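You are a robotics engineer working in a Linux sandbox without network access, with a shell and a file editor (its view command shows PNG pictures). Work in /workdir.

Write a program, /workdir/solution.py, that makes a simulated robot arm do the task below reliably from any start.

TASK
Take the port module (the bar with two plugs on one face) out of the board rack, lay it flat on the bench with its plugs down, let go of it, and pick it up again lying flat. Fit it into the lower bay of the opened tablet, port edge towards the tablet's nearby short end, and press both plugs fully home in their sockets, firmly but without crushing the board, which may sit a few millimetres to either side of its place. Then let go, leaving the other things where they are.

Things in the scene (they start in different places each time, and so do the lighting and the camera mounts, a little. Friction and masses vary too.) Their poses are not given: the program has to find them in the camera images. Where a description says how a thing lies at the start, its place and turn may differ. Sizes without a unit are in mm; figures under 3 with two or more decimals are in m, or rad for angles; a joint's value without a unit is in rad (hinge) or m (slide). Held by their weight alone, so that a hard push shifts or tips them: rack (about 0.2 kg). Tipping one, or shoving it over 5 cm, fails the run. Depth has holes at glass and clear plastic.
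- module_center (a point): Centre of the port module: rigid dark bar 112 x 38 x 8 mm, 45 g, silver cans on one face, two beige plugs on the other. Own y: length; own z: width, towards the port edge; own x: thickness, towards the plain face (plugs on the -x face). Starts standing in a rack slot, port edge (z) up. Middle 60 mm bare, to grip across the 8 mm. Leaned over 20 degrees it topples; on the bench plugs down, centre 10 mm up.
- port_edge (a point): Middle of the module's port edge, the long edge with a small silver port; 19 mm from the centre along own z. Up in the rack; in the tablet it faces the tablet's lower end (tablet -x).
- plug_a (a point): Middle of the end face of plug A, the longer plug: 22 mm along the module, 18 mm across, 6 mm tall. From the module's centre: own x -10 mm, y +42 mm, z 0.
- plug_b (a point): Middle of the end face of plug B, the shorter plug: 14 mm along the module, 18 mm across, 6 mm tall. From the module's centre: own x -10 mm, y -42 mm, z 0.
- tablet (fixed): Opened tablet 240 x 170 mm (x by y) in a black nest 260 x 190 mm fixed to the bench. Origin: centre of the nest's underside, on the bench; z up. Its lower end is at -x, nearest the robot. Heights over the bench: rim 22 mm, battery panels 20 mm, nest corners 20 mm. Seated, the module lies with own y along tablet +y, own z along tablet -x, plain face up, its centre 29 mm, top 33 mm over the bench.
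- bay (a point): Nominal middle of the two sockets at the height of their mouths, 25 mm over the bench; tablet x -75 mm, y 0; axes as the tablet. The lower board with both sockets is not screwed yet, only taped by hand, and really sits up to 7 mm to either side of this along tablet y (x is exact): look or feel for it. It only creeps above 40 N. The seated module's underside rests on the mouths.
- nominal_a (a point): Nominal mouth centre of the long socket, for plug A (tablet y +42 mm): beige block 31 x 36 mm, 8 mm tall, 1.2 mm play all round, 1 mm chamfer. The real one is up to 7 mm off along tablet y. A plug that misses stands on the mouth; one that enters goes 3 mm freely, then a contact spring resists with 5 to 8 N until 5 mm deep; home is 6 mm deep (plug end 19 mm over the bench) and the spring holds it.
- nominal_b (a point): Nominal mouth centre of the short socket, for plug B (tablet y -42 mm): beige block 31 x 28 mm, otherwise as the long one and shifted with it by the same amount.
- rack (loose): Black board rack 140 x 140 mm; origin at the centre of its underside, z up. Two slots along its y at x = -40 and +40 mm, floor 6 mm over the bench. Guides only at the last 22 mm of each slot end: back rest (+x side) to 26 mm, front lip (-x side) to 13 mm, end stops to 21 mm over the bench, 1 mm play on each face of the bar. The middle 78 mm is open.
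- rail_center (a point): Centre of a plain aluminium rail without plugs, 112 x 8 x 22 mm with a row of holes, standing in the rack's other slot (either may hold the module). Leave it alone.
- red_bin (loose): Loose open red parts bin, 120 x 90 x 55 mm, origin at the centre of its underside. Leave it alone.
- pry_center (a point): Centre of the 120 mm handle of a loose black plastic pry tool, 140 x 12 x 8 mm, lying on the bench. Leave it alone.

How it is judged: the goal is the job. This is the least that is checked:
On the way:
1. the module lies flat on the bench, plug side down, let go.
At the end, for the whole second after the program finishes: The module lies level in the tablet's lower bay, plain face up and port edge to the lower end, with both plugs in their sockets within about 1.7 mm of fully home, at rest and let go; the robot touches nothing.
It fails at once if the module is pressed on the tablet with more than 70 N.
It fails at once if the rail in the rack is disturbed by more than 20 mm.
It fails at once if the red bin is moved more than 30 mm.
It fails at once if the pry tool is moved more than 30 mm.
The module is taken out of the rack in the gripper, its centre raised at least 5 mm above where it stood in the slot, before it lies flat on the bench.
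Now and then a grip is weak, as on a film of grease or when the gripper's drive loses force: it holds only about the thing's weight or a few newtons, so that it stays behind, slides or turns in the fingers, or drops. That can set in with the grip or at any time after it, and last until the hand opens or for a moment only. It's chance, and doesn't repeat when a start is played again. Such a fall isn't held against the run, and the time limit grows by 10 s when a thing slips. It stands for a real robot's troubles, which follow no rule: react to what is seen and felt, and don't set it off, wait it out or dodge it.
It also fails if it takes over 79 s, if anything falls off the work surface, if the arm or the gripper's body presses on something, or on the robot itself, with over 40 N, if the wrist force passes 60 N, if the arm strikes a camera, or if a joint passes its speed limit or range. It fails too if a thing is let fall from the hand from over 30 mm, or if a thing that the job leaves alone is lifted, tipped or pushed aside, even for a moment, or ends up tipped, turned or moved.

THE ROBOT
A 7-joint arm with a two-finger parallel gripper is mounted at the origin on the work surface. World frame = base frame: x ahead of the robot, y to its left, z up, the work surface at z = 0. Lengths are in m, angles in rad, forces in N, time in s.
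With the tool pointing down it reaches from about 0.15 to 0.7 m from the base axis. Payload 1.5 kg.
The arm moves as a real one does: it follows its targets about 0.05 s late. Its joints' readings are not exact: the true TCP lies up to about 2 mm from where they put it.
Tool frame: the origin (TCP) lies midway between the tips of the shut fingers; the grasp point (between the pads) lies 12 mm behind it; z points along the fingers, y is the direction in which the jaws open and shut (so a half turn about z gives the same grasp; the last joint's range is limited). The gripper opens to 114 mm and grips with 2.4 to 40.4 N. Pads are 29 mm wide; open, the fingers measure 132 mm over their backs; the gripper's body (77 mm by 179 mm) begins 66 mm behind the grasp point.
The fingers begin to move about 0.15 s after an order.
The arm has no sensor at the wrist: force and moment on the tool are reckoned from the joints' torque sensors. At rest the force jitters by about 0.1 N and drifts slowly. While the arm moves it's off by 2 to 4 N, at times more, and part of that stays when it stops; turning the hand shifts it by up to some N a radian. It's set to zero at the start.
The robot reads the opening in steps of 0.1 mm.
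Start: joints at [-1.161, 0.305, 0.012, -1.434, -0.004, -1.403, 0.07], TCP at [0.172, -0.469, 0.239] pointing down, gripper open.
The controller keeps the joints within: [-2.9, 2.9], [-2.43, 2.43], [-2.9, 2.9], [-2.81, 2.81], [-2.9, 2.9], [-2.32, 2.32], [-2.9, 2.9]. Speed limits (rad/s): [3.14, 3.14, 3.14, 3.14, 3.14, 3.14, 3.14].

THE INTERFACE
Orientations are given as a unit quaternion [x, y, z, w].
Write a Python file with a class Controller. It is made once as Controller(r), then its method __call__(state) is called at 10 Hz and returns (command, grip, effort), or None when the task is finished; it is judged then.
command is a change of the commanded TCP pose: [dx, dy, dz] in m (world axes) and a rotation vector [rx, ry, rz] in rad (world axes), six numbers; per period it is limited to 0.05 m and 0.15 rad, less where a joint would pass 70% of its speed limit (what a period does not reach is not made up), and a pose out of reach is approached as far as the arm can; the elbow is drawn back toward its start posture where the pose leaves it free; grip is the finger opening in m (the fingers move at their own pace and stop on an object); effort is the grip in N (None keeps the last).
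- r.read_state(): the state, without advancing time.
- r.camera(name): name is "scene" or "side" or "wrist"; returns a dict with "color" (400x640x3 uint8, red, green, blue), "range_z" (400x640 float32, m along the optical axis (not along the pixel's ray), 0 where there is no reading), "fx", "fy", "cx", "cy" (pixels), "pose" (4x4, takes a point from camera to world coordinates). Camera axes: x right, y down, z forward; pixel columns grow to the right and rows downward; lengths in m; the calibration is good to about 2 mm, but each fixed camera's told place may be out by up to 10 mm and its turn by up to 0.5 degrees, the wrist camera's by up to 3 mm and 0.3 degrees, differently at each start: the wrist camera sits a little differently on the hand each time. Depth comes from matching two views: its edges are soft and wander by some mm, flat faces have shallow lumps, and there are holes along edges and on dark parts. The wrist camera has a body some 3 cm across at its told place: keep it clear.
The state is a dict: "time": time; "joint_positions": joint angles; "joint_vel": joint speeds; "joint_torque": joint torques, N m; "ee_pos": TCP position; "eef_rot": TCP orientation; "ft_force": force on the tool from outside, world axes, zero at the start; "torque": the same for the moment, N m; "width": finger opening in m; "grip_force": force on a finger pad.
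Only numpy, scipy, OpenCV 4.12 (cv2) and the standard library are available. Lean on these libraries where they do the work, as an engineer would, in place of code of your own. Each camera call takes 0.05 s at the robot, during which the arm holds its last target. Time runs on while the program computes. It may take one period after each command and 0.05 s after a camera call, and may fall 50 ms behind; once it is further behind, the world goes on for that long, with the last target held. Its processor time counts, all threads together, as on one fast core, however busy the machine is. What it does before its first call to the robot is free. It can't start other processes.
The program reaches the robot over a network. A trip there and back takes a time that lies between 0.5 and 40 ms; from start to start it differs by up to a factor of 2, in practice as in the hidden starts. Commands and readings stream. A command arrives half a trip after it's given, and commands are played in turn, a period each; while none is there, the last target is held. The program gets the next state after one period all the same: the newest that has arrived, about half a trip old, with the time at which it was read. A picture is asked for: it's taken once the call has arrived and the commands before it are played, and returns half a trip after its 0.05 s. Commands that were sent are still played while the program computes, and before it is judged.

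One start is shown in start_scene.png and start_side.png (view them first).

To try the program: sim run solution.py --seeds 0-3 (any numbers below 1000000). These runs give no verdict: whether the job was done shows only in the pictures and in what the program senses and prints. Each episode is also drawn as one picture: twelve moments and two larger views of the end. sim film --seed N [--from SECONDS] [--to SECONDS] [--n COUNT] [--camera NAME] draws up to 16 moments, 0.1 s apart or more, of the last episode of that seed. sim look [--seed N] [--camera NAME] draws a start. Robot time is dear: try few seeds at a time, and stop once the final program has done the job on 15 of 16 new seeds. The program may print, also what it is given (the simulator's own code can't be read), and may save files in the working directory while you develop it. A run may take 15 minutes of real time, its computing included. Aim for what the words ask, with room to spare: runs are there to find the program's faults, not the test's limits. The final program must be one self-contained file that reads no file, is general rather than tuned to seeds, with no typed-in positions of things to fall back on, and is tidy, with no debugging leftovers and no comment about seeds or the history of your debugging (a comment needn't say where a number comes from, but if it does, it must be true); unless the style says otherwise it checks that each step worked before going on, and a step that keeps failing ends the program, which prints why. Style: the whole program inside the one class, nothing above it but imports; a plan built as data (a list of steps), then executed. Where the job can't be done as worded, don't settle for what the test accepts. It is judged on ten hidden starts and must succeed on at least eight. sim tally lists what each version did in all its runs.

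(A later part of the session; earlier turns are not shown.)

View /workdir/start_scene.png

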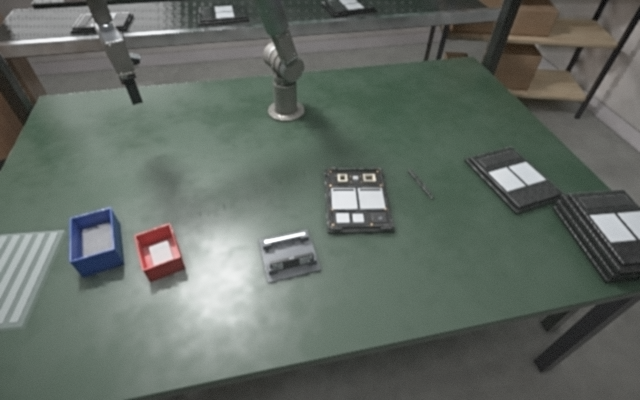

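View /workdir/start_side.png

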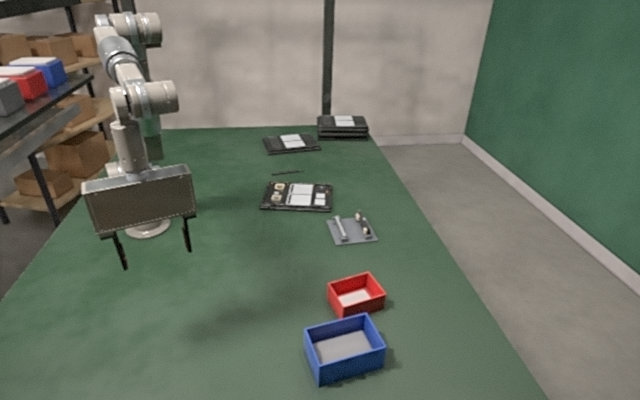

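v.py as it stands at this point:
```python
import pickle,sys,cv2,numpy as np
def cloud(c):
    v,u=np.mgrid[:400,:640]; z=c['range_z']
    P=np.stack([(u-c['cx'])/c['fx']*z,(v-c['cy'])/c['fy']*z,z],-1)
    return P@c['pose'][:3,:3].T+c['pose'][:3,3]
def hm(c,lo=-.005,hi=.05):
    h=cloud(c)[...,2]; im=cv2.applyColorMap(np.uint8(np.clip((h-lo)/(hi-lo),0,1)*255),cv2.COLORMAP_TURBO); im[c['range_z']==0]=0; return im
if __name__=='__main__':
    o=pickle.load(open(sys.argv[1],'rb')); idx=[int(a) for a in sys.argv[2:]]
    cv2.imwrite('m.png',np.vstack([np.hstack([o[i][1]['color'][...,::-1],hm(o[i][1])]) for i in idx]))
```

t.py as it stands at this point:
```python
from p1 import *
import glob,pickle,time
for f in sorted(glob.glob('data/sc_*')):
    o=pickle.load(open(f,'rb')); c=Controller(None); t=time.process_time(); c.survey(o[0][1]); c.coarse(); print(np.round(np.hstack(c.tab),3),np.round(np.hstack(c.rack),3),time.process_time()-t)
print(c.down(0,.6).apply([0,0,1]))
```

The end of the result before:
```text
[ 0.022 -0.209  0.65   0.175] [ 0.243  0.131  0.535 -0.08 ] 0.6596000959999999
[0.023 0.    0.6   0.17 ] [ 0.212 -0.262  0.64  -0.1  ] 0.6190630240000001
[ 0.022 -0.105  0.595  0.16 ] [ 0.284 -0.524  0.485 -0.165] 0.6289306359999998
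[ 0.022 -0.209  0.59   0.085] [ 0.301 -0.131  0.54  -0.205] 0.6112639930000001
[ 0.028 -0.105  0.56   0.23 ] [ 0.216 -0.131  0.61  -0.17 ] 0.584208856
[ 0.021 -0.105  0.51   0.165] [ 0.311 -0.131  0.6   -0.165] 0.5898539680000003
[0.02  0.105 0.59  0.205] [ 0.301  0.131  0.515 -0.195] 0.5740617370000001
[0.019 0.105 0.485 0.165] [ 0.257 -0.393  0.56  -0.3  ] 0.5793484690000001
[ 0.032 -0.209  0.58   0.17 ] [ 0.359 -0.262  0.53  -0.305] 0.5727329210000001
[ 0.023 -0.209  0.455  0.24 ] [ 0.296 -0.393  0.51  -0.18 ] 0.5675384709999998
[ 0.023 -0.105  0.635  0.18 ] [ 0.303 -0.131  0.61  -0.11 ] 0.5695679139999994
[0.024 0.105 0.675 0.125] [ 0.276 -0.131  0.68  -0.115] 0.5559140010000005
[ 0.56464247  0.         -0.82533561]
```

```bash
cd /workdir; sim run p1.py --seeds 3-3; cat > v.py <<'E'
import pickle,sys,cv2,numpy as np,glob
def cloud(c):
    v,u=np.mgrid[:400,:640]; z=c['range_z']
    P=np.stack([(u-c['cx'])/c['fx']*z,(v-c['cy'])/c['fy']*z,z],-1)
    return P@c['pose'][:3,:3].T+c['pose'][:3,3]
def hm(c,lo=-.005,hi=.05):
    h=cloud(c)[...,2]; im=cv2.applyColorMap(np.uint8(np.clip((h-lo)/(hi-lo),0,1)*255),cv2.COLORMAP_TURBO); im[c['range_z']==0]=0; return im
if __name__=='__main__':
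    o=pickle.load(open(sorted(glob.glob(sys.argv[1]))[-1],'rb'))[0]; idx=[int(a) for a in sys.argv[2:]]
    cv2.imwrite('m.png',np.vstack([np.hstack([o[i][1]['color'][...,::-1],hm(o[i][1])]) for i in idx]))
E
python3 v.py 'data/p1*' 3 4 6 8; cp m.png m2.png; python3 v.py 'data/p1*' 9 10 11 13
```

View /workdir/m2.png

View /workdir/m.png

```text
seed 3: ran (22.76 s, 0.16 s of it while the program computed)
  peaks (forces smoothed over 0.04 s; joint_speed as a share of its limit): {'wrist_N': 7.91, 'joint_speed': 0.49}
  printed:
    (0.022664573043584824, np.float64(0.0), array([0.6 , 0.17])) (0.21200580894947052, np.float64(-0.2617993877991494), array([ 0.64, -0.1 ]))
    [ 0.68300582 -0.10819481] -0.20271268353433133 [-0.0515542   0.05643556] [0.00017269 0.00276108 0.00307483]
    [ 0.60305522 -0.12394941 -0.78801075]
seed 3 drawn, picture: /workdir/pics/film_14_3.png
1 run
```

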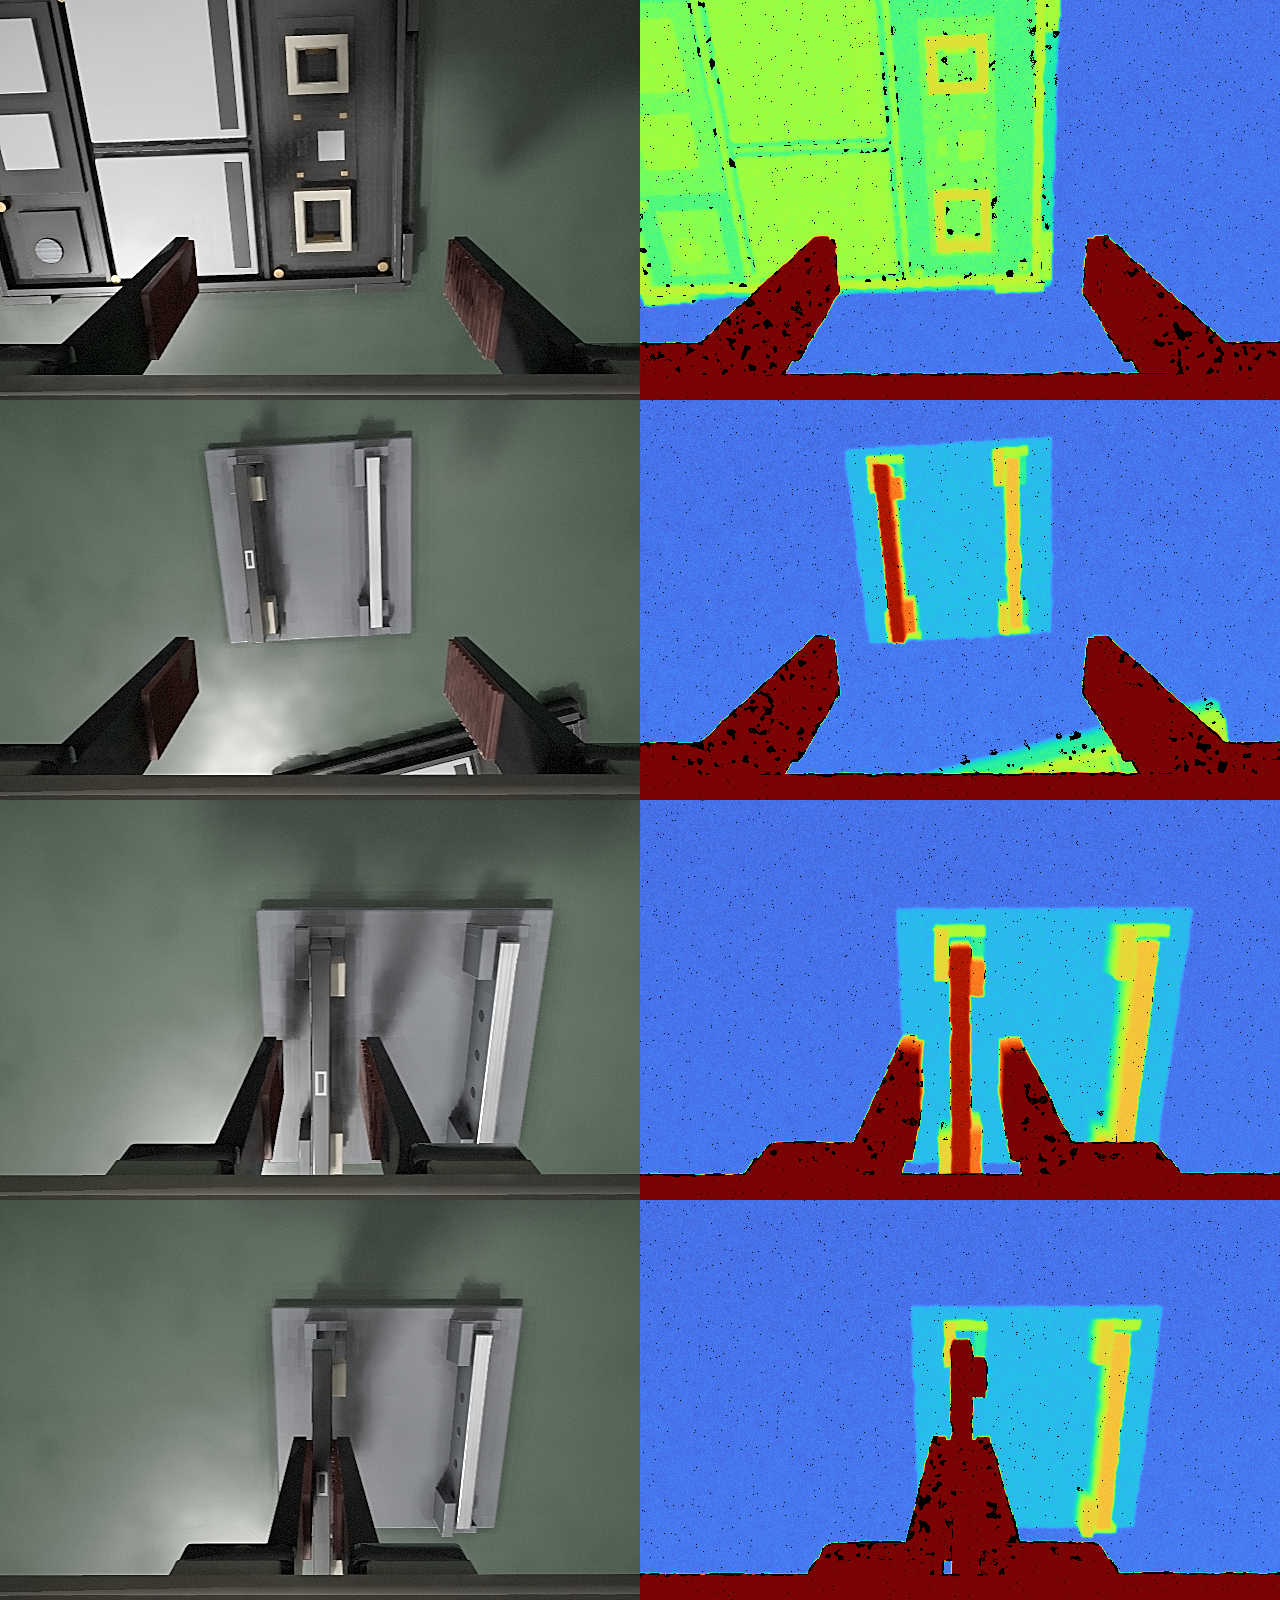

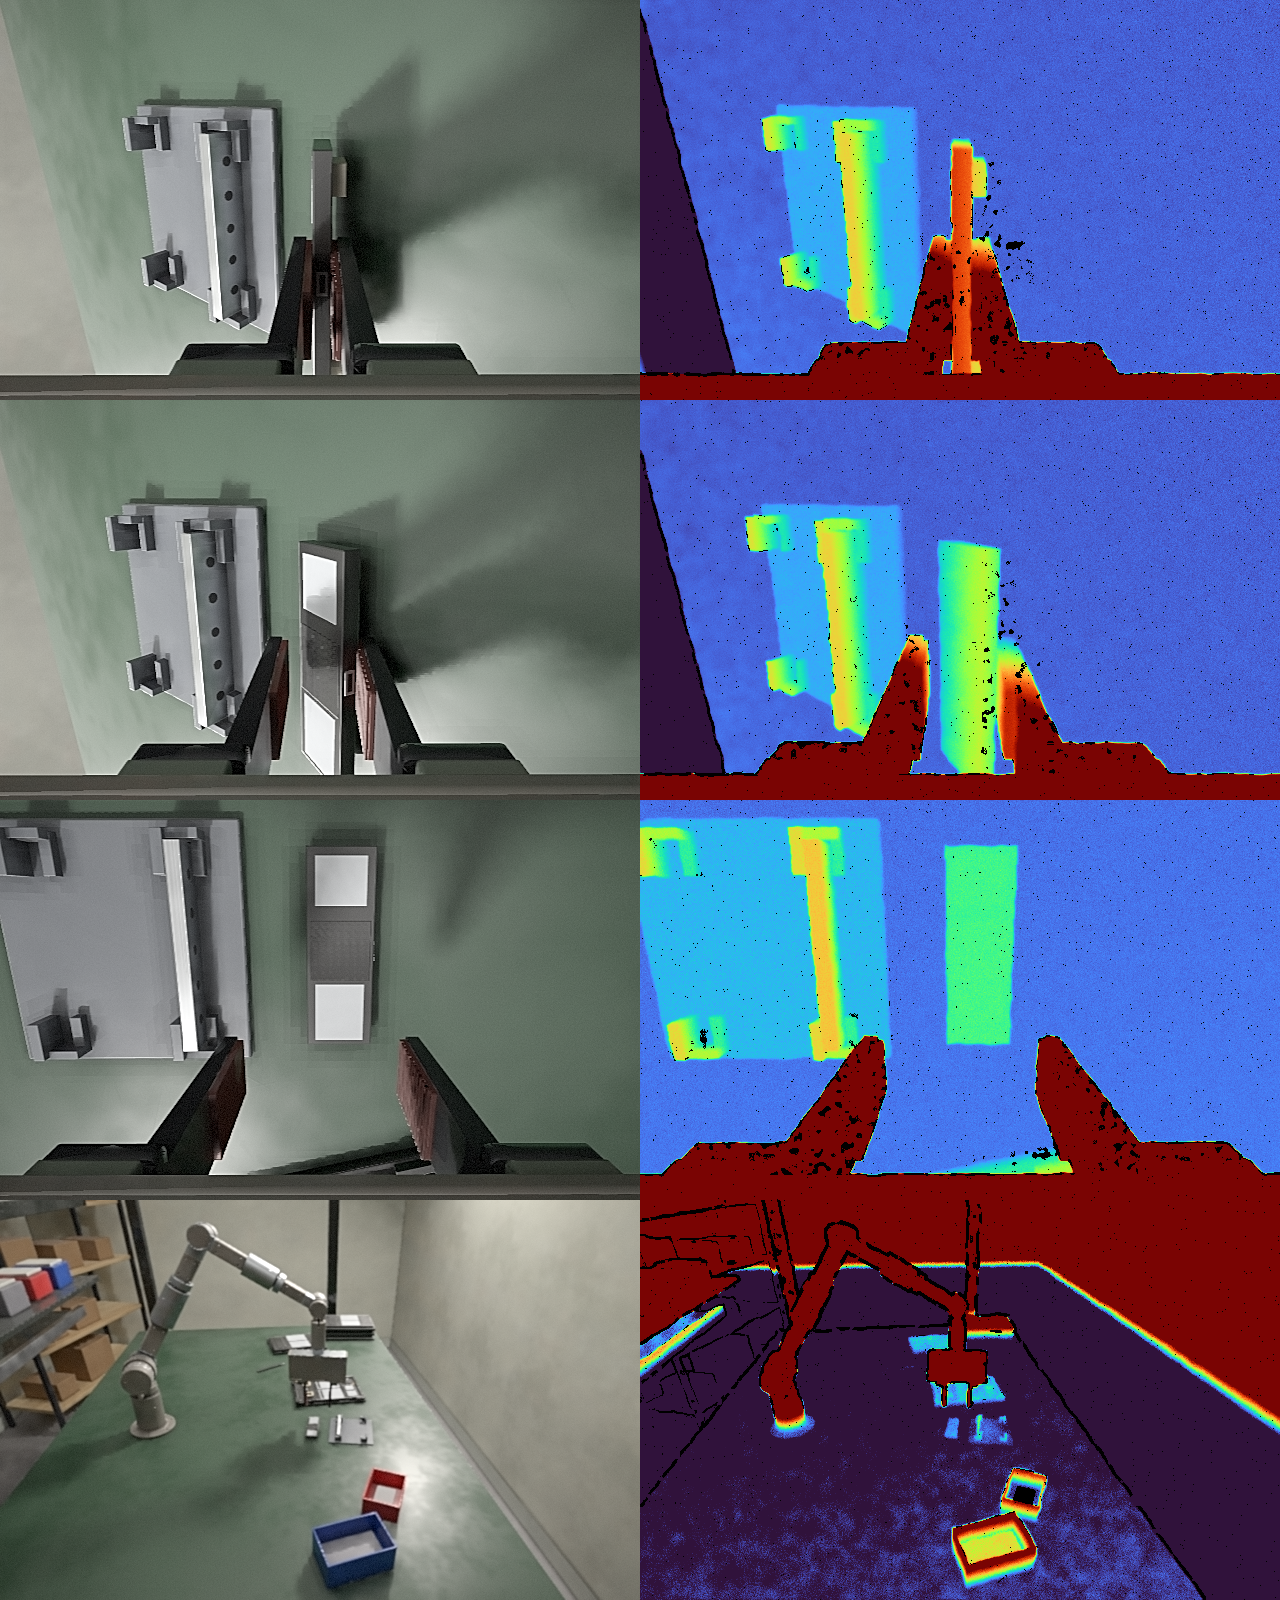

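```bash
cd /workdir; cat > l.py <<'E'
import pickle,glob,numpy as np,sys
from scipy.spatial.transform import Rotation as R
np.set_printoptions(suppress=True,precision=1,linewidth=200,floatmode='fixed')
pics,log=pickle.load(open(sorted(glob.glob(sys.argv[1]))[-1],'rb'))[:2]
for s,p,q,*_ in log:
    if float(sys.argv[2])<=s['time']<=float(sys.argv[3]): print('%.2f'%s['time'],p*1e3,(s['ee_pos']-p)*1e3,(R.from_quat(s['eef_rot'])*R.from_quat(q).inv()).as_rotvec()*1e3,s['ft_force'],'%.1f %.1f'%(s['width']*1e3,s['grip_force']),*_)
E
python3 l.py 'data/p1*' 4.5 22; cat > k.py <<'E'
import pickle,glob,numpy as np
from scipy.spatial.transform import Rotation as R
from scipy.optimize import least_squares
pics,log=pickle.load(open(sorted(glob.glob('data/p1*'))[-1],'rb'))
def fk(q,x,sg):
    p=np.zeros(3);r=R.identity()
    for a,ax,l in zip(q*sg,'zyzyzyz',[x[0],0,x[1],0,x[2],0,x[3]]):
        r=r*R.from_euler(ax,a); p=p+r.apply([0,0,l])
    return p
for sg in ([1,1,1,-1,1,-1,1],):
  o=least_squares(lambda x:np.ravel([fk(s['joint_positions'],x,np.array(sg))-s['ee_pos'] for s,_,_ in log[::5]]),[.3,.4,.4,.3]); print(o.x,abs(o.fun).max())
print(np.round([s['joint_positions'] for s,_,_ in log[::12]],2))
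E
python3 k.py
```

```text
4.52 [525.0 216.0 137.5] [ 0.2 -1.1 12.1] [-7.7  5.3 -2.7] [-2.0 -1.6 -1.0] 114.0 0.0
4.70 [525.0 216.0 110.0] [ 0.5 -0.9 38.6] [-8.2  5.0 -2.0] [-1.8 -1.1  1.1] 114.0 0.0
4.80 [525.0 216.0  82.5] [ 3.9  0.4 52.0] [-3.3 -4.2 -2.6] [0.2 0.9 0.3] 114.0 0.0
4.90 [525.0 216.0  70.0] [ 2.5  0.6 36.2] [-3.2  1.1 -1.7] [ 0.2 -0.9 -2.9] 114.0 0.0
5.00 [525.0 216.0  70.0] [ 0.7 -0.0 10.0] [-5.2  7.0 -1.7] [ 0.6 -1.0 -4.4] 114.0 0.0
5.10 [525.0 216.0  70.0] [ 0.7 -0.5 -0.5] [-6.4  7.3 -2.1] [ 0.4 -1.3 -3.4] 114.0 0.0
5.20 [525.0 216.0  70.0] [ 1.2 -0.4 -0.7] [-5.5  5.1 -2.0] [-0.1 -0.1 -2.8] 114.0 0.0
5.30 [525.0 216.0  70.0] [ 1.1 -0.0 -0.9] [-4.4  4.1 -1.8] [ 0.3  0.0 -2.5] 114.0 0.0
5.40 [525.0 216.0  70.0] [ 0.6 -0.1 -0.9] [-5.0  4.3 -1.3] [ 0.3 -1.0 -2.2] 114.0 0.0
5.50 [525.0 216.0  70.0] [-0.0 -0.2 -1.0] [-5.9  4.8 -0.8] [ 0.9 -1.4 -2.5] 114.0 0.0
5.60 [525.0 216.0  70.0] [-0.5 -0.4 -0.7] [-6.6  5.3 -0.6] [ 1.4 -0.6 -2.3] 114.0 0.0
5.70 [525.0 216.0  70.0] [-0.3 -0.3 -0.5] [-6.7  4.9 -0.6] [ 1.6 -0.6 -1.7] 114.0 0.0
5.80 [525.0 216.0  70.0] [-0.1 -0.3 -0.4] [-6.7  4.8 -0.7] [ 2.0 -1.0 -1.5] 114.0 0.0
5.90 [525.0 216.0  70.0] [ 0.1 -0.3 -0.4] [-6.7  4.8 -0.8] [ 1.7 -0.8 -2.0] 114.0 0.0
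6.00 [525.0 216.0  70.0] [ 0.2 -0.3 -0.5] [-6.7  4.8 -0.9] [ 1.6 -0.7 -2.1] 114.0 0.0
6.10 [525.0 216.0  70.0] [ 0.2 -0.3 -0.5] [-6.7  4.9 -1.0] [ 1.6 -0.2 -2.0] 114.0 0.0
6.20 [525.0 216.0  70.0] [ 0.2 -0.3 -0.5] [-6.7  4.9 -1.0] [ 1.6 -0.1 -1.7] 114.0 0.0
6.30 [525.0 216.0  70.0] [ 0.2 -0.4 -0.5] [-6.8  5.0 -1.1] [ 1.7 -0.3 -1.4] 114.0 0.0
6.40 [525.0 216.0  70.0] [ 0.2 -0.4 -0.5] [-6.8  5.0 -1.1] [ 1.6 -0.0 -1.5] 114.0 0.0
6.50 [526.4 212.9  70.6] [-1.2  2.7 -1.1] [-6.8  5.1  1.9] [ 1.5  0.0 -1.4] 114.0 0.0
6.68 [530.4 204.1  72.1] [-5.1 11.6 -2.6] [-6.6  5.1 10.9] [ 0.7  0.0 -0.8] 114.0 0.0
6.78 [536.6 190.4  74.6] [-10.9  24.9  -4.3] [-4.4  5.8 27.0] [-0.8  0.8 -1.9] 114.0 0.0
6.88 [544.6 172.7  77.8] [-13.8  32.6  -5.6] [-5.1  4.4 40.7] [-0.1  0.9 -2.1] 114.0 0.0
6.98 [554.1 151.7  81.6] [-16.1  36.9  -6.7] [-6.1  4.7 39.8] [ 1.2 -0.7 -1.6] 114.0 0.0
7.08 [564.7 128.2  85.8] [-17.9  40.5  -7.6] [-6.4  5.1 41.2] [-0.1 -0.6 -2.1] 114.0 0.0
7.18 [576.0 103.2  90.3] [-19.3  43.3  -8.3] [-6.6  5.2 43.3] [-0.6  0.8 -1.4] 114.0 0.0
7.28 [587.7  77.3  95.0] [-20.1  45.0  -8.6] [-6.7  5.5 44.6] [-0.4 -1.1 -2.4] 114.0 0.0
7.38 [599.4  51.5  99.7] [-20.4  45.3  -8.7] [-6.7  5.5 44.7] [-1.0 -0.7 -1.9] 114.0 0.0
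7.48 [610.7  26.4 104.2] [-20.0  44.2  -8.6] [-6.8  5.4 43.6] [-1.3 -0.6 -3.3] 114.0 0.0
7.58 [621.3   3.0 108.4] [-19.0  41.6  -8.2] [-6.8  5.6 40.9] [-0.8 -1.2 -1.9] 114.0 0.0
7.68 [630.8 -18.0 112.2] [-17.3  37.0  -7.5] [-6.6  5.6 36.0] [-0.8  0.1 -3.0] 114.0 0.0
7.78 [638.8 -35.8 115.4] [-15.0  29.7  -6.6] [-6.6  5.6 27.7] [-0.0 -0.7 -2.3] 114.0 0.0
7.88 [645.0 -49.4 117.9] [-12.2  22.3  -5.5] [-6.9  5.6 19.3] [ 0.6 -1.1 -2.6] 114.0 0.0
7.98 [648.9 -58.2 119.4] [-8.7 13.9 -4.1] [-6.8  5.6 10.4] [-0.8 -0.7 -2.1] 114.0 0.0
8.08 [650.4 -61.4 120.0] [-4.6  3.3 -2.4] [-8.0  5.6 -0.2] [ 0.4 -1.4 -1.6] 114.0 0.0
8.18 [650.4 -61.4 120.0] [-1.4 -4.0 -1.0] [-8.2  6.0 -7.1] [ 0.6 -2.2 -2.8] 114.0 0.0
8.28 [650.4 -61.4 120.0] [-0.2 -3.6 -0.6] [-5.9  6.6 -6.0] [ 0.1 -0.8 -2.5] 114.0 0.0
8.38 [650.4 -61.4 120.0] [-0.0 -2.1 -0.6] [-5.0  7.0 -3.4] [ 0.4 -1.7 -2.2] 114.0 0.0
8.48 [650.4 -61.4 120.0] [ 0.2 -1.1 -0.6] [-4.9  6.8 -1.4] [-0.9 -1.1 -2.8] 114.0 0.0
8.58 [650.4 -61.4 120.0] [ 0.3 -0.4 -0.7] [-5.0  6.7 -0.3] [ 0.4 -0.7 -3.6] 114.0 0.0
8.68 [653.7 -66.2 113.8] [-3.0  5.0  5.6] [-5.1  6.7 -6.0] [ 0.1 -0.5 -2.9] 114.0 0.0
8.88 [661.8 -77.8  98.9] [-11.2  16.6  20.1] [ -5.9   8.9 -19.7] [-0.7 -0.8 -0.9] 114.0 0.0
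8.97 [671.5 -91.7  81.1] [-16.3  28.3  30.5] [ -3.2   8.6 -24.9] [ 1.0  0.4 -0.4] 113.5 0.0
9.07 [ 679.6 -103.3   66.2] [-14.1  25.6  29.4] [ -6.1   2.7 -24.6] [-0.7 -0.3 -1.3] 105.3 0.0
9.18 [ 683.0 -108.2   60.0] [-8.8 15.6 17.3] [ -6.0   4.4 -16.7] [ 1.1 -0.9 -2.5] 94.4 0.0
9.28 [ 683.0 -108.2   60.0] [-2.6  1.1  2.9] [-7.4  5.7 -8.7] [ 1.8 -1.9 -3.8] 83.1 0.0
9.38 [ 683.0 -108.2   60.0] [-2.2 -3.4 -1.9] [-6.8 12.4 -6.1] [-0.5 -2.1 -3.6] 71.8 0.0
9.47 [ 683.0 -108.2   60.0] [ 1.2 -0.6 -1.1] [-5.5  4.0 -1.8] [-0.2 -1.7 -1.3] 60.5 0.0
9.57 [ 683.0 -108.2   60.0] [ 1.5  2.1 -1.2] [-3.8  4.2  1.5] [ 0.4 -0.6 -2.5] 49.3 0.0
9.68 [ 683.0 -108.2   60.0] [ 0.8  1.2 -1.2] [-4.7  6.0  0.9] [ 0.0 -0.7 -2.2] 38.4 0.0
9.78 [ 683.0 -108.2   60.0] [ 0.5  0.3 -1.2] [-4.8  6.6 -0.3] [ 0.1 -1.0 -1.8] 35.4 0.0
9.88 [ 683.0 -108.2   60.0] [ 0.5 -0.3 -1.2] [-4.9  6.5 -1.2] [ 0.1 -0.9 -2.0] 35.1 0.0
9.97 [ 683.0 -108.2   60.0] [ 0.5 -0.8 -1.2] [-5.1  6.3 -1.8] [-0.2 -0.8 -1.3] 35.0 0.0
10.07 [ 683.0 -108.2   57.6] [ 0.4 -1.0  1.2] [-5.3  6.4 -2.0] [ 0.1 -0.0 -1.7] 35.0 0.0
10.26 [ 683.0 -108.2   51.7] [ 0.4 -1.1  7.1] [-5.4  6.3 -1.9] [-0.0 -1.4 -1.8] 35.0 0.0
10.36 [ 683.0 -108.2   44.0] [ 1.6 -1.2 14.4] [-5.8  2.2 -1.8] [-0.4 -1.8 -2.0] 35.0 0.0
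10.46 [ 683.0 -108.2   36.3] [ 2.6 -0.9 17.6] [-5.8 -2.1 -1.0] [-1.8 -1.9 -0.5] 35.0 0.0
10.56 [ 683.0 -108.2   30.4] [ 1.7 -0.2 14.6] [-4.9  0.8 -0.6] [-0.3 -0.7 -2.3] 35.0 0.0
10.66 [ 683.0 -108.2   28.0] [0.9 0.1 8.1] [-4.8  3.7 -0.4] [ 1.5 -0.7 -2.3] 35.0 0.0
10.76 [ 683.0 -108.2   28.0] [ 0.4 -0.0  1.9] [-5.0  5.5 -0.6] [-0.0 -0.8 -2.4] 35.0 0.0
10.86 [ 683.0 -108.2   28.0] [ 0.3 -0.2 -0.4] [-5.3  6.1 -0.7] [ 0.1 -0.5 -0.6] 35.0 0.0
10.96 [ 683.0 -108.2   28.0] [ 0.5 -0.3 -0.4] [-5.6  5.6 -0.8] [-0.2 -0.4 -0.8] 35.0 0.0
11.06 [ 683.0 -108.2   28.0] [ 0.5 -0.3 -0.3] [-5.7  5.5 -0.9] [-0.2 -0.8 -0.5] 35.0 0.0
11.16 [ 683.0 -108.2   28.0] [ 0.5 -0.3 -0.4] [-5.6  5.4 -1.0] [ 0.2 -0.9 -1.2] 35.0 0.0
11.26 [ 683.0 -108.2   28.0] [ 0.5 -0.3 -0.4] [-5.6  5.4 -1.0] [-0.2 -1.0 -1.6] 35.0 0.0
11.36 [ 683.0 -108.2   28.0] [ 0.5 -0.4 -0.4] [-5.9  5.4 -1.0] [-0.2 -1.0 -2.0] 35.0 0.0
11.46 [ 683.0 -108.2   28.0] [ 0.5 -0.4 -0.4] [-5.9  5.4 -1.0] [-0.3 -0.9 -2.3] 35.0 0.0
11.56 [ 683.0 -108.2   28.0] [ 0.5 -0.4 -0.4] [-5.9  5.4 -0.9] [-0.4 -1.0 -2.4] 35.0 0.0
11.66 [ 683.0 -108.2   28.0] [ 0.5 -0.4 -0.4] [-5.9  5.4 -1.1] [-0.4 -0.8 -2.4] 35.0 0.0
11.76 [ 683.0 -108.2   28.0] [ 0.5 -0.4 -0.4] [-5.9  5.4 -1.1] [-0.6 -1.0 -2.6] 35.0 0.0
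11.94 [ 683.0 -108.2   28.0] [ 0.4 -0.4 -0.4] [-5.9  5.6 -1.1] [-0.2 -0.6 -2.8] 35.0 0.0
12.04 [ 683.0 -108.2   28.0] [ 0.4 -0.5 -0.4] [-6.1  5.8 -1.1] [-0.6 -0.6 -2.8] 34.6 0.0
12.14 [ 683.0 -108.2   28.0] [ 0.4 -0.5 -0.4] [-6.1  5.8 -1.0] [-0.2 -0.6 -2.9] 26.3 0.0
12.24 [ 683.0 -108.2   28.0] [ 0.3 -0.4 -0.5] [-6.1  6.1 -1.0] [-0.2 -0.9 -2.8] 15.4 0.0
12.34 [ 683.0 -108.2   28.0] [ 0.4 -0.5 -0.5] [-6.1  5.7 -1.1] [-0.2 -1.0 -2.1] 7.9 30.0
12.44 [ 683.0 -108.2   28.0] [ 0.4 -0.4 -0.5] [-6.0  5.8 -1.1] [-0.4 -1.3 -2.7] 7.9 30.0
12.54 [ 683.0 -108.2   28.0] [ 0.3 -0.4 -0.5] [-6.0  6.0 -1.1] [-0.6 -0.7 -3.2] 7.9 30.0
12.64 [ 683.0 -108.2   28.0] [ 0.2 -0.4 -0.5] [-6.0  6.1 -1.1] [-0.1 -0.8 -3.6] 7.9 30.0
12.74 [ 683.0 -108.2   28.0] [ 0.2 -0.4 -0.5] [-6.0  6.2 -1.1] [-0.5 -0.9 -3.5] 7.9 30.0
12.84 [ 683.0 -108.2   29.9] [ 0.2 -0.5 -2.4] [-6.2  6.3 -1.2] [-0.8 -0.4 -2.5] 7.9 30.0
13.03 [ 683.0 -108.2   34.7] [ 0.1 -0.2 -7.3] [-5.7  6.9 -0.8] [ 0.0 -0.3 -2.9] 7.9 30.0
13.12 [ 683.0 -108.2   41.4] [ -1.0   0.1 -13.9] [-5.2 10.2  1.2] [ 0.6 -2.2 -2.1] 7.9 30.0
13.22 [ 683.0 -108.2   48.6] [ -3.1   0.5 -19.7] [-4.0 18.1  1.0] [ 0.7 -2.1 -3.2] 7.9 30.0
13.32 [ 683.0 -108.2   55.3] [ -2.7   0.2 -18.7] [-4.3 17.4  0.4] [-0.2 -0.0 -3.9] 7.9 30.0
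13.43 [ 683.0 -108.2   60.1] [ -1.1  -0.2 -13.9] [-5.0 12.1 -0.2] [-0.5 -1.7 -1.4] 7.9 30.0
13.53 [ 683.0 -108.2   62.0] [-0.4 -0.3 -7.7] [-5.4  9.0 -0.8] [ 0.6 -0.2 -3.3] 7.9 30.0
13.62 [ 683.0 -108.2   62.0] [ 0.2 -0.4 -2.3] [-5.6  6.7 -1.1] [ 0.8 -0.3 -2.3] 7.9 30.0
13.72 [ 683.0 -108.2   62.0] [ 0.2 -0.4 -0.5] [-5.5  6.3 -1.2] [-0.0 -1.1 -2.9] 7.9 30.0
13.82 [ 680.4 -107.7   61.8] [ 2.8 -0.8 -0.4] [-3.1 17.4 -1.2] [-0.1 -1.0 -2.0] 7.9 30.0
14.02 [ 673.0 -106.1   61.2] [10.8 -2.4  0.5] [ 2.8 42.8 -1.1] [ 1.5 -0.4 -2.7] 7.9 30.0
14.12 [ 661.8 -103.8   60.4] [20.1 -5.0  1.7] [ 8.8 69.6 -2.1] [ 1.6 -1.1 -3.6] 7.9 30.0
14.22 [ 647.6 -100.9   59.3] [24.2 -6.3  2.2] [ 14.7 101.7  -3.0] [ 1.7 -1.4 -2.1] 7.9 30.0
14.32 [631.3 -97.6  58.0] [28.8 -7.2  3.0] [ 18.5 121.1  -3.2] [ 0.7 -1.6 -2.3] 7.9 30.0
14.42 [613.7 -93.9  56.7] [31.8 -7.6  3.7] [ 20.9 133.8  -3.4] [ 1.9 -3.4 -3.3] 7.9 30.0
14.52 [595.6 -90.2  55.3] [33.2 -7.7  4.1] [ 22.1 140.5  -3.5] [ 0.3 -1.1 -2.3] 7.9 30.0
14.62 [578.0 -86.6  54.0] [33.0 -7.4  4.1] [ 22.4 140.8  -3.3] [ 0.5 -3.5 -3.5] 7.9 30.0
14.72 [561.7 -83.3  52.7] [31.1 -6.9  3.9] [ 21.1 134.9  -3.9] [-1.1 -2.1 -1.4] 7.9 30.0
14.82 [547.5 -80.3  51.6] [27.8 -6.0  3.4] [ 18.4 122.6  -4.1] [-0.5 -2.0 -1.5] 7.9 30.0
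14.92 [536.3 -78.0  50.8] [22.9 -4.4  2.7] [ 14.9 104.1  -3.6] [ 0.2 -1.6 -2.6] 7.9 30.0
15.02 [528.9 -76.5  50.2] [16.6 -1.7  1.7] [ 9.6 79.8 -0.2] [-1.7 -2.0 -2.9] 7.9 30.0
15.12 [526.3 -76.0  50.0] [8.8 0.8 0.9] [ 4.6 47.9  0.8] [ 1.0 -1.5 -2.5] 7.9 30.0
15.22 [526.3 -76.0  46.6] [2.8 2.4 5.0] [ 0.6 19.3  0.7] [ 0.2 -1.3 -1.7] 7.9 30.0
15.32 [526.3 -76.0  39.0] [ 2.0  2.6 13.2] [-0.8  3.7  0.3] [-0.5 -0.1 -1.3] 7.9 30.0
15.42 [526.3 -76.0  31.4] [ 2.2  0.7 16.9] [-2.5  0.3 -2.8] [ 0.3 -2.2 -1.7] 7.9 30.0
15.52 [526.3 -76.0  28.0] [ 1.1  0.0 11.0] [-3.2  3.8 -4.1] [ 0.6 -0.8 -2.0] 7.9 30.0
15.62 [526.3 -76.0  28.0] [ 0.2 -0.2  2.7] [-3.6  6.9 -4.6] [ 0.9  0.5 -0.7] 7.9 30.0
15.72 [526.3 -76.0  28.0] [-0.1 -1.1 -0.6] [-3.7  7.2 -6.2] [ 2.0 -1.1 -3.2] 7.9 30.0
15.82 [526.3 -76.0  28.0] [-0.3 -2.2 -1.0] [-4.0  7.0 -8.2] [ 1.5 -2.0 -0.1] 7.9 30.0
15.92 [526.3 -76.0  28.0] [-0.3 -1.9 -1.5] [-4.3  7.2 -7.5] [ 0.8 -1.3 -1.0] 7.9 30.0
16.02 [526.3 -76.0  27.0] [-0.7 -1.4 -1.3] [-4.5  8.8 -6.5] [ 0.0 -1.7 -1.8] 7.9 30.0
16.20 [526.3 -76.0  26.0] [-1.0 -0.8 -0.6] [-4.3  9.8 -5.5] [-0.1 -1.5 -1.7] 7.9 30.0
16.30 [526.3 -76.0  25.0] [-0.9 -0.4 -0.2] [-3.8  9.7 -5.1] [-0.4 -1.2 -1.1] 7.9 30.0
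16.40 [526.3 -76.0  24.0] [-0.3 -0.3  0.7] [-3.5  7.5 -4.9] [-0.2 -1.7 -1.3] 7.9 30.0
16.50 [526.3 -76.0  23.0] [ 0.3 -0.2  1.7] [-3.2  5.3 -4.9] [-0.8 -1.2 -1.7] 7.9 30.0
16.60 [526.3 -76.0  22.0] [ 0.8 -0.2  2.6] [-2.9  3.3 -4.9] [-1.1 -0.5 -3.1] 7.9 30.0
16.70 [526.3 -76.0  21.0] [ 1.4 -0.2  3.4] [-2.7  1.3 -4.9] [-1.0 -1.4 -2.3] 7.9 30.0
16.80 [526.3 -76.0  20.0] [ 1.5 -0.2  3.4] [-2.8  1.4 -4.9] [-1.5 -1.7 -2.9] 7.9 30.0
16.90 [526.3 -76.0  19.0] [ 1.7 -0.2  3.1] [-3.0  1.7 -4.8] [-0.8 -0.3 -1.2] 7.9 30.0
17.00 [526.3 -76.0  18.0] [ 1.2 -0.3  2.4] [-3.2  3.3 -4.9] [ 0.3 -0.4 -1.6] 7.9 30.0
17.10 [526.3 -76.0  17.0] [ 0.8 -0.3  1.9] [-3.4  4.4 -5.0] [ 0.8 -0.7 -0.9] 7.9 30.0
17.20 [526.3 -76.0  16.0] [ 1.4 -0.5  2.4] [-3.7  2.1 -5.1] [0.4 0.5 1.2] 7.9 30.0
17.30 [526.3 -76.0  16.0] [ 2.3 -0.7  2.3] [-4.1 -0.8 -5.0] [-0.8 -0.3  3.7] 7.9 30.0
17.40 [526.3 -76.0  16.0] [ 3.0 -0.8  2.2] [-4.4 -2.9 -5.0] [-2.9  0.8  6.5] 7.9 30.0
17.50 [526.3 -76.0  16.0] [ 3.2 -0.9  2.1] [-4.8 -3.6 -5.0] [-2.4  0.2  6.9] 7.9 30.0
17.60 [526.3 -76.0  16.0] [ 3.4 -0.9  2.1] [-5.1 -4.6 -5.0] [-2.0  0.1  7.2] 7.9 30.0
17.70 [526.3 -76.0  16.0] [ 3.6 -0.9  2.1] [-5.4 -5.6 -5.1] [-1.9  0.4  7.0] 7.9 30.0
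17.80 [526.3 -76.0  16.0] [ 3.5 -0.9  1.8] [-5.5 -5.1 -5.0] [ 2.8 -1.2  4.0] 8.3 1.2
17.90 [526.3 -76.0  16.0] [-1.0 -0.1 -1.9] [-3.6  9.4 -4.7] [ 0.3 -1.6 -1.4] 16.5 0.1
18.00 [526.3 -76.0  16.0] [-1.2 -0.1 -2.3] [-3.6 10.3 -4.6] [-0.7 -1.1 -1.9] 26.8 0.0
18.10 [526.3 -76.0  16.0] [-0.5 -0.3 -1.9] [-3.3  7.8 -5.7] [ 0.3 -0.9  0.4] 29.6 0.3
18.20 [525.8 -75.9  16.6] [ 0.1 -0.4 -2.6] [-4.0  7.3 -5.2] [ 1.2 -2.5  1.9] 29.9 1.8
18.38 [524.4 -75.6  18.4] [ 1.1 -0.6 -4.2] [-3.5  8.5 -5.3] [ 2.7 -2.9  0.3] 30.0 0.4
18.48 [522.4 -75.2  21.0] [ 2.1 -0.9 -6.3] [-4.0 10.8 -4.1] [ 0.1 -1.9 -2.7] 30.0 0.0
18.58 [519.9 -74.7  24.3] [ 4.9 -1.3 -6.5] [-3.1  7.0 -4.8] [-0.0 -0.4 -2.9] 30.0 0.0
18.68 [517.2 -74.1  27.9] [ 5.8 -1.6 -6.8] [-3.0  5.7 -5.3] [-0.2  0.5 -2.4] 30.0 0.0
18.78 [514.3 -73.5  31.7] [ 5.8 -1.8 -7.1] [-3.2  5.5 -5.5] [ 0.5 -0.7 -2.8] 30.0 0.0
18.88 [511.5 -72.9  35.3] [ 5.6 -1.6 -6.9] [-3.3  5.4 -5.4] [ 0.1 -1.4 -1.9] 30.0 0.0
18.98 [509.0 -72.4  38.5] [ 5.2 -1.4 -6.3] [-3.4  5.1 -5.1] [-1.3 -1.2 -2.6] 30.0 0.0
19.08 [507.0 -72.0  41.2] [ 4.4 -1.1 -5.4] [-3.4  5.2 -4.9] [ 0.3 -0.2 -2.3] 30.0 0.0
19.18 [505.7 -71.7  42.9] [ 3.4 -0.8 -4.1] [-3.4  5.2 -4.7] [ 0.4 -2.1 -2.3] 30.0 0.0
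19.28 [505.2 -71.6  43.6] [ 2.0 -0.4 -2.3] [-3.4  5.2 -4.5] [ 0.1 -1.9 -0.6] 30.0 0.0
19.38 [505.7 -71.0  44.0] [ 0.3 -0.6 -1.2] [-5.7 -5.7 -4.0] [ 0.0 -2.1 -1.4] 30.0 0.0
19.48 [507.3 -69.1  45.3] [-2.8 -2.1 -2.7] [-11.5 -31.1  -3.7] [ 0.0 -2.3 -3.4] 30.0 0.0
19.58 [509.6 -66.2  47.2] [-6.9 -4.8 -5.5] [-17.4 -57.4  -5.7] [ 0.4 -1.7 -1.9] 30.4 0.0
19.68 [512.6 -62.6  49.5] [-7.5 -6.9 -5.1] [-22.6 -86.0  -5.8] [ 0.4 -0.0 -2.6] 38.7 0.0
19.78 [516.1 -58.4  52.3] [-7.7 -7.6 -4.7] [ -25.3 -108.2   -5.8] [-0.6 -2.4 -2.6] 49.6 0.0
19.88 [519.8 -53.9  55.3] [-8.0 -7.5 -4.9] [ -27.5 -122.1   -3.9] [-0.8 -0.2 -2.0] 60.9 0.0
19.98 [523.6 -49.3  58.3] [-7.8 -6.3 -4.8] [ -29.2 -129.3   -0.2] [-0.3 -1.6 -0.6] 68.6 0.0
20.08 [527.3 -44.8  61.3] [-7.6 -6.9 -4.2] [ -30.4 -130.4   -0.6] [-0.2 -0.6 -2.4] 69.9 0.0
20.18 [530.7 -40.6  64.0] [-7.0 -6.4 -3.8] [ -29.6 -124.7   -0.0] [-0.3 -3.2 -0.4] 70.0 0.0
20.28 [533.7 -37.0  66.4] [-6.0 -5.5 -3.1] [ -27.3 -112.5    0.7] [-0.5 -1.1 -3.2] 70.0 0.0
20.38 [536.1 -34.1  68.3] [-4.7 -4.2 -2.3] [-23.8 -93.8   1.2] [ 0.8 -2.2 -2.1] 70.0 0.0
20.48 [537.6 -32.2  69.6] [-3.2 -2.7 -1.3] [-18.7 -68.7   1.5] [ 1.2 -1.1 -2.2] 70.0 0.0
20.58 [538.2 -31.5  70.0] [-1.2 -0.8 -0.1] [-12.3 -37.6   1.3] [ 0.8 -0.4 -2.4] 70.0 0.0
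20.68 [538.2 -31.5  70.0] [0.6 0.3 0.8] [ -7.1 -12.6   0.5] [-0.2 -1.3 -1.6] 70.0 0.0
20.78 [538.2 -31.5  70.0] [1.6 0.1 1.0] [-5.8 -3.7 -0.4] [-0.3 -1.6 -2.7] 70.0 0.0
20.88 [538.2 -31.5  70.0] [-0.1 -0.5  0.3] [-5.5  3.9 -1.6] [ 1.4 -1.1 -2.6] 70.0 0.0
20.98 [538.2 -31.5  70.0] [-0.7 -0.9 -0.3] [-5.4  8.0 -2.4] [ 0.7 -0.7 -2.7] 70.0 0.0
21.08 [538.2 -31.5  70.0] [ 0.0 -1.0 -0.9] [-5.8  8.0 -2.3] [-0.3 -1.3 -1.8] 70.0 0.0
21.18 [538.2 -31.5  70.0] [ 0.7 -0.8 -1.5] [-6.0  7.9 -1.7] [-0.2 -1.1 -1.1] 70.0 0.0
[0.18767133 0.44023666 0.37357762 0.30461972] 0.036865492289594015
[[-1.16  0.31  0.01 -1.44  0.   -1.4   0.07]
 [-0.9   0.11  0.05 -1.73 -0.01 -1.3   0.44]
 [-0.3   0.07  0.34 -1.88 -0.03 -1.2   1.5 ]
 [ 0.19  0.43  0.35 -1.49 -0.16 -1.25  2.13]
 [ 0.3   0.56  0.23 -1.52 -0.14 -1.08  2.13]
 [ 0.35  0.57  0.15 -1.51 -0.1  -1.08  2.1 ]
 [ 0.05  0.64  0.07 -1.28 -0.05 -1.23  1.88]
 [-0.08  0.74  0.08 -1.08 -0.06 -1.33  1.81]
 [-0.15  0.86  0.1  -1.   -0.09 -1.29  1.71]
 [-0.15  0.89  0.1  -1.04 -0.09 -1.22  1.72]
 [-0.15  0.89  0.1  -1.04 -0.09 -1.22  1.72]
 [-0.15  0.83  0.1  -1.05 -0.09 -1.25  1.71]
 [ 0.3   0.4  -0.36 -2.22 -0.04  0.1   1.83]
 [ 0.23  0.45 -0.29 -2.24  0.09  0.18  1.7 ]
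 [ 0.2   0.47 -0.24 -2.24  0.16  0.21  1.63]
 [ 0.24  0.4  -0.28 -2.26  0.22  0.15  1.57]
 [ 0.26  0.48 -0.34 -1.78  0.17 -0.72  1.63]]
```

```bash
cd /workdir; cat > t.py <<'E'
import glob,pickle,cv2,numpy as np
from scipy.spatial.transform import Rotation as R
from v import cloud
np.set_printoptions(suppress=True,precision=2)
for f in sorted(glob.glob('data/sc_*')):
    _,c,s=pickle.load(open(f,'rb'))[2]
    P=R.from_quat(s['eef_rot']).inv().apply(cloud(c).reshape(-1,3)-s['ee_pos'])*1e3
    k=(abs(P[:,0])<10)&(P[:,2]<-5)&(P[:,2]>-30)&(c['range_z'].ravel()>0)
    a=np.median(P[k&(P[:,1]>0),1]); b=np.median(P[k&(P[:,1]<0),1])
    g=cv2.cvtColor(c['color'],cv2.COLOR_RGB2GRAY).astype(float)
    row=g[275:295].mean(0)
    e=[]
    for v in range(255,300,5):
        d=np.diff(g[v]); e.append(((np.argmin(d[100:180])+100.5)+(np.argmax(d[460:540])+460.5))/2-c['cx'])
    A=cloud(c)[:200].reshape(-1,3); A=A[c['range_z'][:200].ravel()>0]
    print(round((a+b)/2,2),round(a-b,2),round(np.median(e)*.15/c['fx']*1e3,2),np.linalg.lstsq(np.c_[A[:,:2]-s['ee_pos'][:2],np.ones(len(A))],A[:,2],rcond=None)[0]*1e3, c['cx'])
pics=pickle.load(open(sorted(glob.glob('data/p1*'))[-1],'rb'))[0]
def rect(c,ctr,yaw,z,res=.0002,n=(700,400)):
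    j,i=np.mgrid[:n[0],:n[1]]; x=(i-n[1]/2)*res; y=-(j-n[0]/2)*res
    P=np.stack([ctr[0]+x*np.cos(yaw)-y*np.sin(yaw),ctr[1]+x*np.sin(yaw)+y*np.cos(yaw),0*x+z],-1)
    Q=(P-c['pose'][:3,3])@c['pose'][:3,:3]
    return cv2.remap(c['color'][...,::-1].copy(),np.float32(Q[...,0]/Q[...,2]*c['fx']+c['cx']),np.float32(Q[...,1]/Q[...,2]*c['fy']+c['cy']),cv2.INTER_CUBIC)
c=pics[11][1]; W=cloud(c); m=W[55:235,315:365].reshape(-1,3); m=m[m[:,2]<.03]; z=np.median(m[:,2]); print(z,np.median(W[50:200,400:450,2]))
(cx,cy),_,ang=cv2.minAreaRect(np.float32(m[:,:2])); 
a=rect(c,(cx,cy),-.2027,z)
g=a.astype(float).mean(2)
for nm,p in (('y',g[:,170:230].mean(1)),('x1',g[130:200].mean(0)),('x2',g[500:570].mean(0))):
    d=np.diff(p); print(nm,[(round(i*.2,1),round(d[i])) for i in range(1,len(d)-1) if abs(d[i])>4 and abs(d[i])>=abs(d[i-1]) and abs(d[i])>abs(d[i+1])])
c=pics[3][1]; W=cloud(c); print(np.median(W[36:44,295:340,2]),np.median(W[40:120,120:200,2]),np.median(W[50:200,450:500,2]))
b=rect(c,W[145,321,:2],0,.028)
cv2.imwrite('m.png',np.hstack([a,b]))
E
python3 t.py
```

View /workdir/m.png

```text
0.64 113.97 0.79 [-3.39  3.74  0.63] 319.9517477880203
0.2 113.75 0.6 [0.57 6.74 3.12] 319.9517477880203
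0.93 114.21 1.18 [-1.47  4.28 -1.3 ] 319.9517477880203
0.22 114.31 0.79 [-0.79  6.37 -2.07] 319.9517477880203
1.09 113.96 1.57 [-0.15  6.54  3.04] 319.9517477880203
-0.66 113.97 -0.18 [-3.11  7.12  1.39] 319.9517477880203
1.36 114.02 1.96 [-0.91  1.4   1.76] 319.9517477880203
-0.85 113.69 -0.95 [-4.02  4.82  2.83] 319.9517477880203
-1.79 114.52 -1.53 [ 1.23  7.42 -1.97] 319.9517477880203
1.08 113.99 1.38 [-5.51  4.05 -0.6 ] 319.9517477880203
1.75 113.93 2.15 [-2.58  1.32  1.87] 319.9517477880203
-0.08 113.72 0.79 [0.77 6.26 3.11] 319.9517477880203
0.016857810475255378 0.0026255082024036064
y [(2.6, -4), (15.6, -16), (16.4, 53), (17.0, -14), (49.4, 14), (50.4, -39), (51.4, 13), (52.4, -6), (85.6, -13), (86.4, 12), (93.6, -18), (94.2, 74), (95.0, -26), (119.4, 11), (120.4, -42), (121.0, 16), (124.4, -13), (133.2, 8)]
x1 [(17.8, -7), (22.0, 13), (25.6, -9), (26.4, 33), (28.0, -4), (53.8, 4), (54.8, -39), (55.6, 13), (58.8, -4)]
x2 [(18.2, -6), (22.0, 17), (25.4, -9), (26.4, 34), (27.6, -4), (53.4, 6), (54.6, -32), (55.8, 6), (58.8, -5)]
0.02758320379475135 0.021969872518899702 0.0027442181263605953
```

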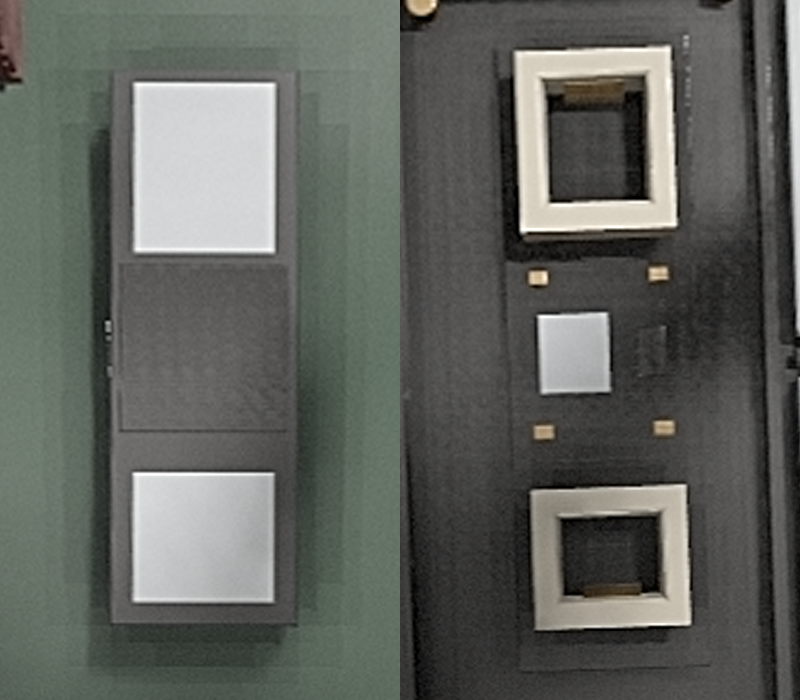

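```bash
cd /workdir; cat >> t.py <<'E'
print('---')
A=a.astype(float); gr=(A[...,1]-(A[...,0]+A[...,2])/2)[:,130:270].mean(1); L=g[:,140:260].mean(1)
for i in list(range(58,88,2))+list(range(598,640,2)): print(i*.2,round(gr[i],1),round(L[i]))
print(pics[11][1]['pose'][:3,3],cx,cy)
cv2.imwrite('m.png',np.hstack([cv2.resize(pics[11][1]['color'][30:260,290:390,::-1],None,fx=4,fy=4,interpolation=cv2.INTER_NEAREST),cv2.resize(pics[10][1]['color'][130:360,280:380,::-1],None,fx=4,fy=4,interpolation=cv2.INTER_NEAREST)]))
E
python3 t.py | sed -n '/---/,$p'
```

View /workdir/m.png

```text
---
11.600000000000001 10.0 98
12.0 9.7 97
12.4 9.2 97
12.8 8.4 98
13.200000000000001 7.3 97
13.600000000000001 6.0 97
14.0 4.8 101
14.4 3.2 106
14.8 2.2 108
15.200000000000001 1.4 103
15.600000000000001 0.7 87
16.0 0.6 72
16.400000000000002 0.4 157
16.8 0.2 244
17.2 0.2 234
119.60000000000001 0.3 204
120.0 0.4 192
120.4 0.4 127
120.80000000000001 0.2 55
121.2 0.2 66
121.60000000000001 0.2 78
122.0 0.1 80
122.4 0.1 79
122.80000000000001 0.2 80
123.2 0.2 80
123.60000000000001 0.4 80
124.0 0.8 85
124.4 1.7 77
124.80000000000001 2.7 53
125.2 4.0 51
125.60000000000001 5.0 52
126.0 5.9 53
126.4 6.4 53
126.80000000000001 6.8 52
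127.2 6.8 51
127.60000000000001 6.9 51
[ 0.53 -0.11  0.23] 0.5182302594184875 -0.07380817830562592
```

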